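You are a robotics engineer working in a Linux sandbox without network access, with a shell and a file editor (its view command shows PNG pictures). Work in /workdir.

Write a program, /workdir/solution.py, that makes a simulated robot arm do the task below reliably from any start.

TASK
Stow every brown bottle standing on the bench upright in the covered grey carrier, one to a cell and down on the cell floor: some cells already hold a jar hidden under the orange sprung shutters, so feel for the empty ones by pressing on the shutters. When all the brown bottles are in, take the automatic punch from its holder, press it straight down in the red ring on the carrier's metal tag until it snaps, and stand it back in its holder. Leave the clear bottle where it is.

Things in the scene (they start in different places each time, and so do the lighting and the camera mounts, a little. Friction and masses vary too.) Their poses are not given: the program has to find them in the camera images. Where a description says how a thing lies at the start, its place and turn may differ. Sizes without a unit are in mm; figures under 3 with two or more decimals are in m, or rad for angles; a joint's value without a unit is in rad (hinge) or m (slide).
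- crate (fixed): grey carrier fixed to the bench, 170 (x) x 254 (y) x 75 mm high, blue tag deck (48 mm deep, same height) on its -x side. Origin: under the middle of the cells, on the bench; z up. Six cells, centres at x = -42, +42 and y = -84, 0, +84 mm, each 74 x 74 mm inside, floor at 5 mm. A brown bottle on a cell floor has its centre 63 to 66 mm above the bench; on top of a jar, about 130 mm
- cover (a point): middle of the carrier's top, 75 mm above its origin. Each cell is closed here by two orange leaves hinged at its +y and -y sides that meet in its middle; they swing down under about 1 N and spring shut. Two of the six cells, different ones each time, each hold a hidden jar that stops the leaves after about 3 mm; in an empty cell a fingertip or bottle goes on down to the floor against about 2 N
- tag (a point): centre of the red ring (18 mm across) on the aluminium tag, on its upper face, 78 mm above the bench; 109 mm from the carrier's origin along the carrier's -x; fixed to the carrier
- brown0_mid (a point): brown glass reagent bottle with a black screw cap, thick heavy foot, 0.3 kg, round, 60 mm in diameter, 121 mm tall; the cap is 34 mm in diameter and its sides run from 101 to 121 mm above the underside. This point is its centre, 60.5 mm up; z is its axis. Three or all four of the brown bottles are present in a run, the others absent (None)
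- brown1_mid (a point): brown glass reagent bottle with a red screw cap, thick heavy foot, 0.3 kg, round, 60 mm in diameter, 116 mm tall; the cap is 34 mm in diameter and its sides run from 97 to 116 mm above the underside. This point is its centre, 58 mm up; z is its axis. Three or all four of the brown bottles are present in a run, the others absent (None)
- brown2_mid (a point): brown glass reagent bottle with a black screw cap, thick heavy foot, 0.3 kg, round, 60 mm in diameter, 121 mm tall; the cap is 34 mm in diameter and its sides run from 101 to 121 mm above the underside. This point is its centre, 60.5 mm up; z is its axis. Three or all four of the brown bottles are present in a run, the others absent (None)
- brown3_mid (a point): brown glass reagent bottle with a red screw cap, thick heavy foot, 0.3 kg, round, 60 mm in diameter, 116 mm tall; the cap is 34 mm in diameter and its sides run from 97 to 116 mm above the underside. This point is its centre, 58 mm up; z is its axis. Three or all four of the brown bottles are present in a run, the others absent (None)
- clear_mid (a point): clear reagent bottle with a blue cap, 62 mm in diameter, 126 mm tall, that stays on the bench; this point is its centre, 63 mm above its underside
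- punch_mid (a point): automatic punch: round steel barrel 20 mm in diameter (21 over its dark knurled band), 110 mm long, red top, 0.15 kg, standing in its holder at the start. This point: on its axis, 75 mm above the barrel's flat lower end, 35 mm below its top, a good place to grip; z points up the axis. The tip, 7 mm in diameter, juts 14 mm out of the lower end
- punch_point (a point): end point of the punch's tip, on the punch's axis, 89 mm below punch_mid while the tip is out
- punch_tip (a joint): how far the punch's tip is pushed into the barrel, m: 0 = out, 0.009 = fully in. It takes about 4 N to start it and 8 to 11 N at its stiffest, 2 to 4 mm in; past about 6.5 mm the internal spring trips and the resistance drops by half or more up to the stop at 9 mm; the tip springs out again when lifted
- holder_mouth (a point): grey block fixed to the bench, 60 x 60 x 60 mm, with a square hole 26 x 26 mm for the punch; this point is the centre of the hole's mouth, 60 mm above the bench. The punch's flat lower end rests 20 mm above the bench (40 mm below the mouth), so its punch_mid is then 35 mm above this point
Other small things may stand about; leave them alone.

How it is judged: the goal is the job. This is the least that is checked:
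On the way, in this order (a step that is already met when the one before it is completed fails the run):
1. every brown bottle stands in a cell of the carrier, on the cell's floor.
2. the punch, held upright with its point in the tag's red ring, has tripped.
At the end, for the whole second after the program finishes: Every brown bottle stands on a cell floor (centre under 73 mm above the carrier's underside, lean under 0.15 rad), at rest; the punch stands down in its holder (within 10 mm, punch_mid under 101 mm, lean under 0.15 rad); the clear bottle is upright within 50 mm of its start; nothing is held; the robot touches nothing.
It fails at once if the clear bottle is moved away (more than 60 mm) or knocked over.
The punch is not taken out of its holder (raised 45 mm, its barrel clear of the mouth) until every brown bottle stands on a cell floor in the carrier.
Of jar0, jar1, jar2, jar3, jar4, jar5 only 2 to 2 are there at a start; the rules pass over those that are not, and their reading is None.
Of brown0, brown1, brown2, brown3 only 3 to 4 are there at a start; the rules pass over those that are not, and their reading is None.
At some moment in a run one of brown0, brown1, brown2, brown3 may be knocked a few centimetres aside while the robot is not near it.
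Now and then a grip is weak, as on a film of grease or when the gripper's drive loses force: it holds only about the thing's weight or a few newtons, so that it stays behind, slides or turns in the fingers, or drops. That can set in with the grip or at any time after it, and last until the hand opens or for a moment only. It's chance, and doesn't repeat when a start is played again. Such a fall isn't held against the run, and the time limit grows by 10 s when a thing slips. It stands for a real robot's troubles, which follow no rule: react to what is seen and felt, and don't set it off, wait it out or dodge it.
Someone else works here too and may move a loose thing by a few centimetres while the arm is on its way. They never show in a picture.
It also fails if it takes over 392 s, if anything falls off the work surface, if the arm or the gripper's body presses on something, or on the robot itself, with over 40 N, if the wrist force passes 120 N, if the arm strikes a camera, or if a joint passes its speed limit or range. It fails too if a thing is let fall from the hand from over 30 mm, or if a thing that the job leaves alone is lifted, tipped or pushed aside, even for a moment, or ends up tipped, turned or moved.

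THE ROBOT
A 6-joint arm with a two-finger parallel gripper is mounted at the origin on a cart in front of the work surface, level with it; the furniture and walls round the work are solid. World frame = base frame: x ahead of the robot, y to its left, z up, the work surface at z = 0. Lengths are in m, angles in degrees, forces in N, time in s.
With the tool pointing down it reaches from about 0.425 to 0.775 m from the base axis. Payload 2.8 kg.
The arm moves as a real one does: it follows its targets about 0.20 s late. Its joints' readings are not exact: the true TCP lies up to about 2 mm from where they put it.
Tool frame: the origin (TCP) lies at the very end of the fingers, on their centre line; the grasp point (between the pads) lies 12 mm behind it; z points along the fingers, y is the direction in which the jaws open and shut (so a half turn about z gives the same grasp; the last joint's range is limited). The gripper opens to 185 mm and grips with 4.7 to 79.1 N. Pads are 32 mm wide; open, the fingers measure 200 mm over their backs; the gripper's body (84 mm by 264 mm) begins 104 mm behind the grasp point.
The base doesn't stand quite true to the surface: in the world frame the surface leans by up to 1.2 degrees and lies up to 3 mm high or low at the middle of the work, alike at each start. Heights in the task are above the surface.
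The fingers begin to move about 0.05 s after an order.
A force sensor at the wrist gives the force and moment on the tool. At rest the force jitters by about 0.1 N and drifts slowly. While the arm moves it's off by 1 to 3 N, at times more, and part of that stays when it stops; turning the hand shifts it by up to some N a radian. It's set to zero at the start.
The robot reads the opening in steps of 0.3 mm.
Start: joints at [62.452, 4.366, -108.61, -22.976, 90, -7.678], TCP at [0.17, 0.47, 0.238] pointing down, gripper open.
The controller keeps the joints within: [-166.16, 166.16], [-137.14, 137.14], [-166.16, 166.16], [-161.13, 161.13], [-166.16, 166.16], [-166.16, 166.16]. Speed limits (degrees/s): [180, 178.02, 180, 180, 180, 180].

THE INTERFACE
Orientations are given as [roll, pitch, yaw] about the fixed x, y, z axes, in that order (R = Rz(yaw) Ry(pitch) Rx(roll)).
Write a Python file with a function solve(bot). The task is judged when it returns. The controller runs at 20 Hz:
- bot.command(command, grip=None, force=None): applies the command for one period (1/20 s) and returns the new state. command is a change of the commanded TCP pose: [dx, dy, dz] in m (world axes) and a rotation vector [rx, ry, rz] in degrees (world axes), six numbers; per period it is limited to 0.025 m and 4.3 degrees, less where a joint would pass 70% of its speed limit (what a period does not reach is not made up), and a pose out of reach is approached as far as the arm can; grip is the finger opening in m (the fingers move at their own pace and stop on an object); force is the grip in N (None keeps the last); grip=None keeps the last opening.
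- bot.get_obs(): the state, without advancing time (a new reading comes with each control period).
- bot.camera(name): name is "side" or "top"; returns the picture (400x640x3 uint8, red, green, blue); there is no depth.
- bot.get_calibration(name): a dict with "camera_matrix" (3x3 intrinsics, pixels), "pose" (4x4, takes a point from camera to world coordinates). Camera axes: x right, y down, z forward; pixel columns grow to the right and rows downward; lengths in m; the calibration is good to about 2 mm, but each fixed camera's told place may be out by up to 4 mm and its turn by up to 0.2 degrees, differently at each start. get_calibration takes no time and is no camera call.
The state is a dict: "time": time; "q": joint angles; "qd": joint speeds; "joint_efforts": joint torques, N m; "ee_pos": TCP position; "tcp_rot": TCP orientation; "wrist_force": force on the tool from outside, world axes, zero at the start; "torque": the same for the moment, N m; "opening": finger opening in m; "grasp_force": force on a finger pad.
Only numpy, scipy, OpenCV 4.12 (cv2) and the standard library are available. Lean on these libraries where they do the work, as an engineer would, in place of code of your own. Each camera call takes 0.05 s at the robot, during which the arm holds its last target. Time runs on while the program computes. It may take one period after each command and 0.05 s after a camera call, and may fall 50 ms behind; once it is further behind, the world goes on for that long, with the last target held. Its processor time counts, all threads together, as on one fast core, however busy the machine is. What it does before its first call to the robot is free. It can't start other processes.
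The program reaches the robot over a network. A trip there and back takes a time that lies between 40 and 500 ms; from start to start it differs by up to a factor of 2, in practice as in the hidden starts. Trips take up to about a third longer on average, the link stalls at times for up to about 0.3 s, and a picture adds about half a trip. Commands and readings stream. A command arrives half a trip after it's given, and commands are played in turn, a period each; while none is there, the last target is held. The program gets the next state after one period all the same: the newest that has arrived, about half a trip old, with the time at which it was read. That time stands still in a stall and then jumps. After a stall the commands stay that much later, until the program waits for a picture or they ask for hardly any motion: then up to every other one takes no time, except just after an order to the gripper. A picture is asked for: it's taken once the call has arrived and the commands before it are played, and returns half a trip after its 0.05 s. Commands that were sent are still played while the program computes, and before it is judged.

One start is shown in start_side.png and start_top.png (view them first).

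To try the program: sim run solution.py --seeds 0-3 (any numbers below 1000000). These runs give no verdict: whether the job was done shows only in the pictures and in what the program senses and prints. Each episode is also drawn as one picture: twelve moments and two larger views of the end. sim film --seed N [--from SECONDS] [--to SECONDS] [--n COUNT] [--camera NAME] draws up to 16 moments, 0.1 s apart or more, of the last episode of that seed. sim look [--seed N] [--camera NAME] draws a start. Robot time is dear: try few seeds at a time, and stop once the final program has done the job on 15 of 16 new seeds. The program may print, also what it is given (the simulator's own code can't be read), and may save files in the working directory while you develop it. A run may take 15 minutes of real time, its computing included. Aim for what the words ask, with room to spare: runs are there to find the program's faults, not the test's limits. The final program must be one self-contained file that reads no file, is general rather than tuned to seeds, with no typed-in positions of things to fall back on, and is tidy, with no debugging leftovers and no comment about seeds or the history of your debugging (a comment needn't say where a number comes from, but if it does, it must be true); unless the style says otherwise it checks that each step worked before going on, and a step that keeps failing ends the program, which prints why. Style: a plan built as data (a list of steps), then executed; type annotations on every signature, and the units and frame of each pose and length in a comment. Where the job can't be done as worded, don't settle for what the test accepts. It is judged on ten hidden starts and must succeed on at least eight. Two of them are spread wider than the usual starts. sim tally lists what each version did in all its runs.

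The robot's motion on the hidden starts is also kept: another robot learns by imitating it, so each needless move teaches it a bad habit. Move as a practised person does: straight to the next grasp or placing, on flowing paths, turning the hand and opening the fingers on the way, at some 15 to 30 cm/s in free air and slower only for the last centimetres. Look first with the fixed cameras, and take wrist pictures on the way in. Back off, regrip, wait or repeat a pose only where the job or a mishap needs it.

View /workdir/start_side.png

View /workdir/start_top.png

```bash
cd /workdir; ls -la; sim --help; sim run --help; sim look --help; sim film --help; nproc; python3 -V
```

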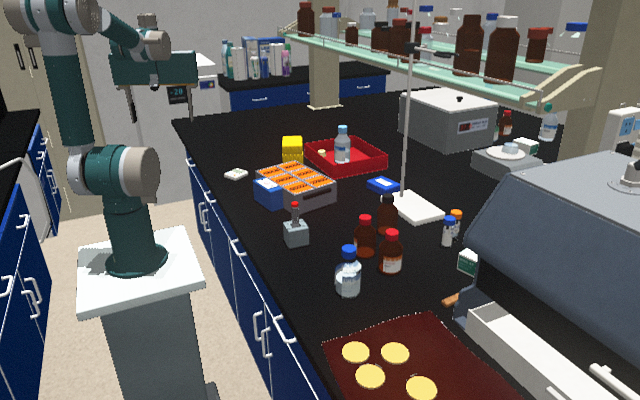

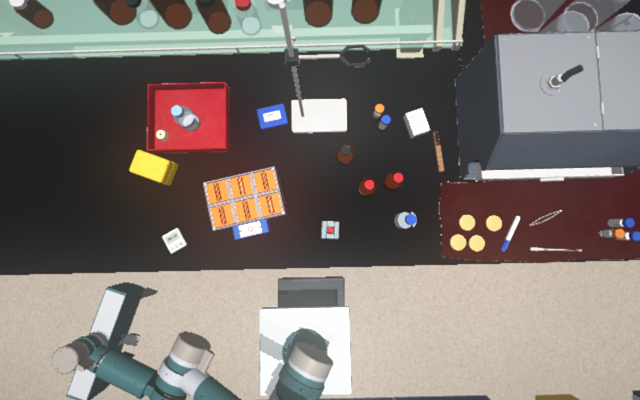

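```text
total 756
drwxr-xr-x  3 agent agent   4096 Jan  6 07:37 .
drwxr-xr-x 23 root  root    4096 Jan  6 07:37 ..
drwxr-xr-x  2 agent agent   4096 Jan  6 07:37 pics
-rw-r--r--  1 agent agent 460275 Jan  1  1970 start_side.png
-rw-r--r--  1 agent agent 295126 Jan  1  1970 start_top.png
usage: sim [-h] {run,look,film,tally} ...

positional arguments:
  {run,look,film,tally}

options:
  -h, --help            show this help message and exit
usage: sim run [-h] [--seeds SEEDS] [--film] program

positional arguments:
  program

options:
  -h, --help     show this help message and exit
  --seeds SEEDS
  --film
usage: sim look [-h] [--seed SEED] [--camera CAMERA]

options:
  -h, --help       show this help message and exit
  --seed SEED
  --camera CAMERA
usage: sim film [-h] [--seed SEED] [--from START] [--to STOP] [--n N]
                [--camera CAMERA]

options:
  -h, --help       show this help message and exit
  --seed SEED
  --from START
  --to STOP
  --n N
  --camera CAMERA
4
Python 3.13.15
```

```bash
cd /workdir; sim look --seed 1; sim look --seed 2 --camera top; ls pics; sim tally; python3 -c "import cv2,scipy,numpy;print(cv2.__version__,scipy.__version__,numpy.__version__)"; python3 -c "import matplotlib"
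```

```text
picture: /workdir/pics/look_1.png
picture: /workdir/pics/look_2.png
look_1.png
look_2.png
no runs yet
4.12.0 1.16.1 2.3.5
Traceback (most recent call last):
  File "<string>", line 1, in <module>
    import matplotlib
ModuleNotFoundError: No module named 'matplotlib'
```

View /workdir/pics/look_1.png

View /workdir/pics/look_2.png

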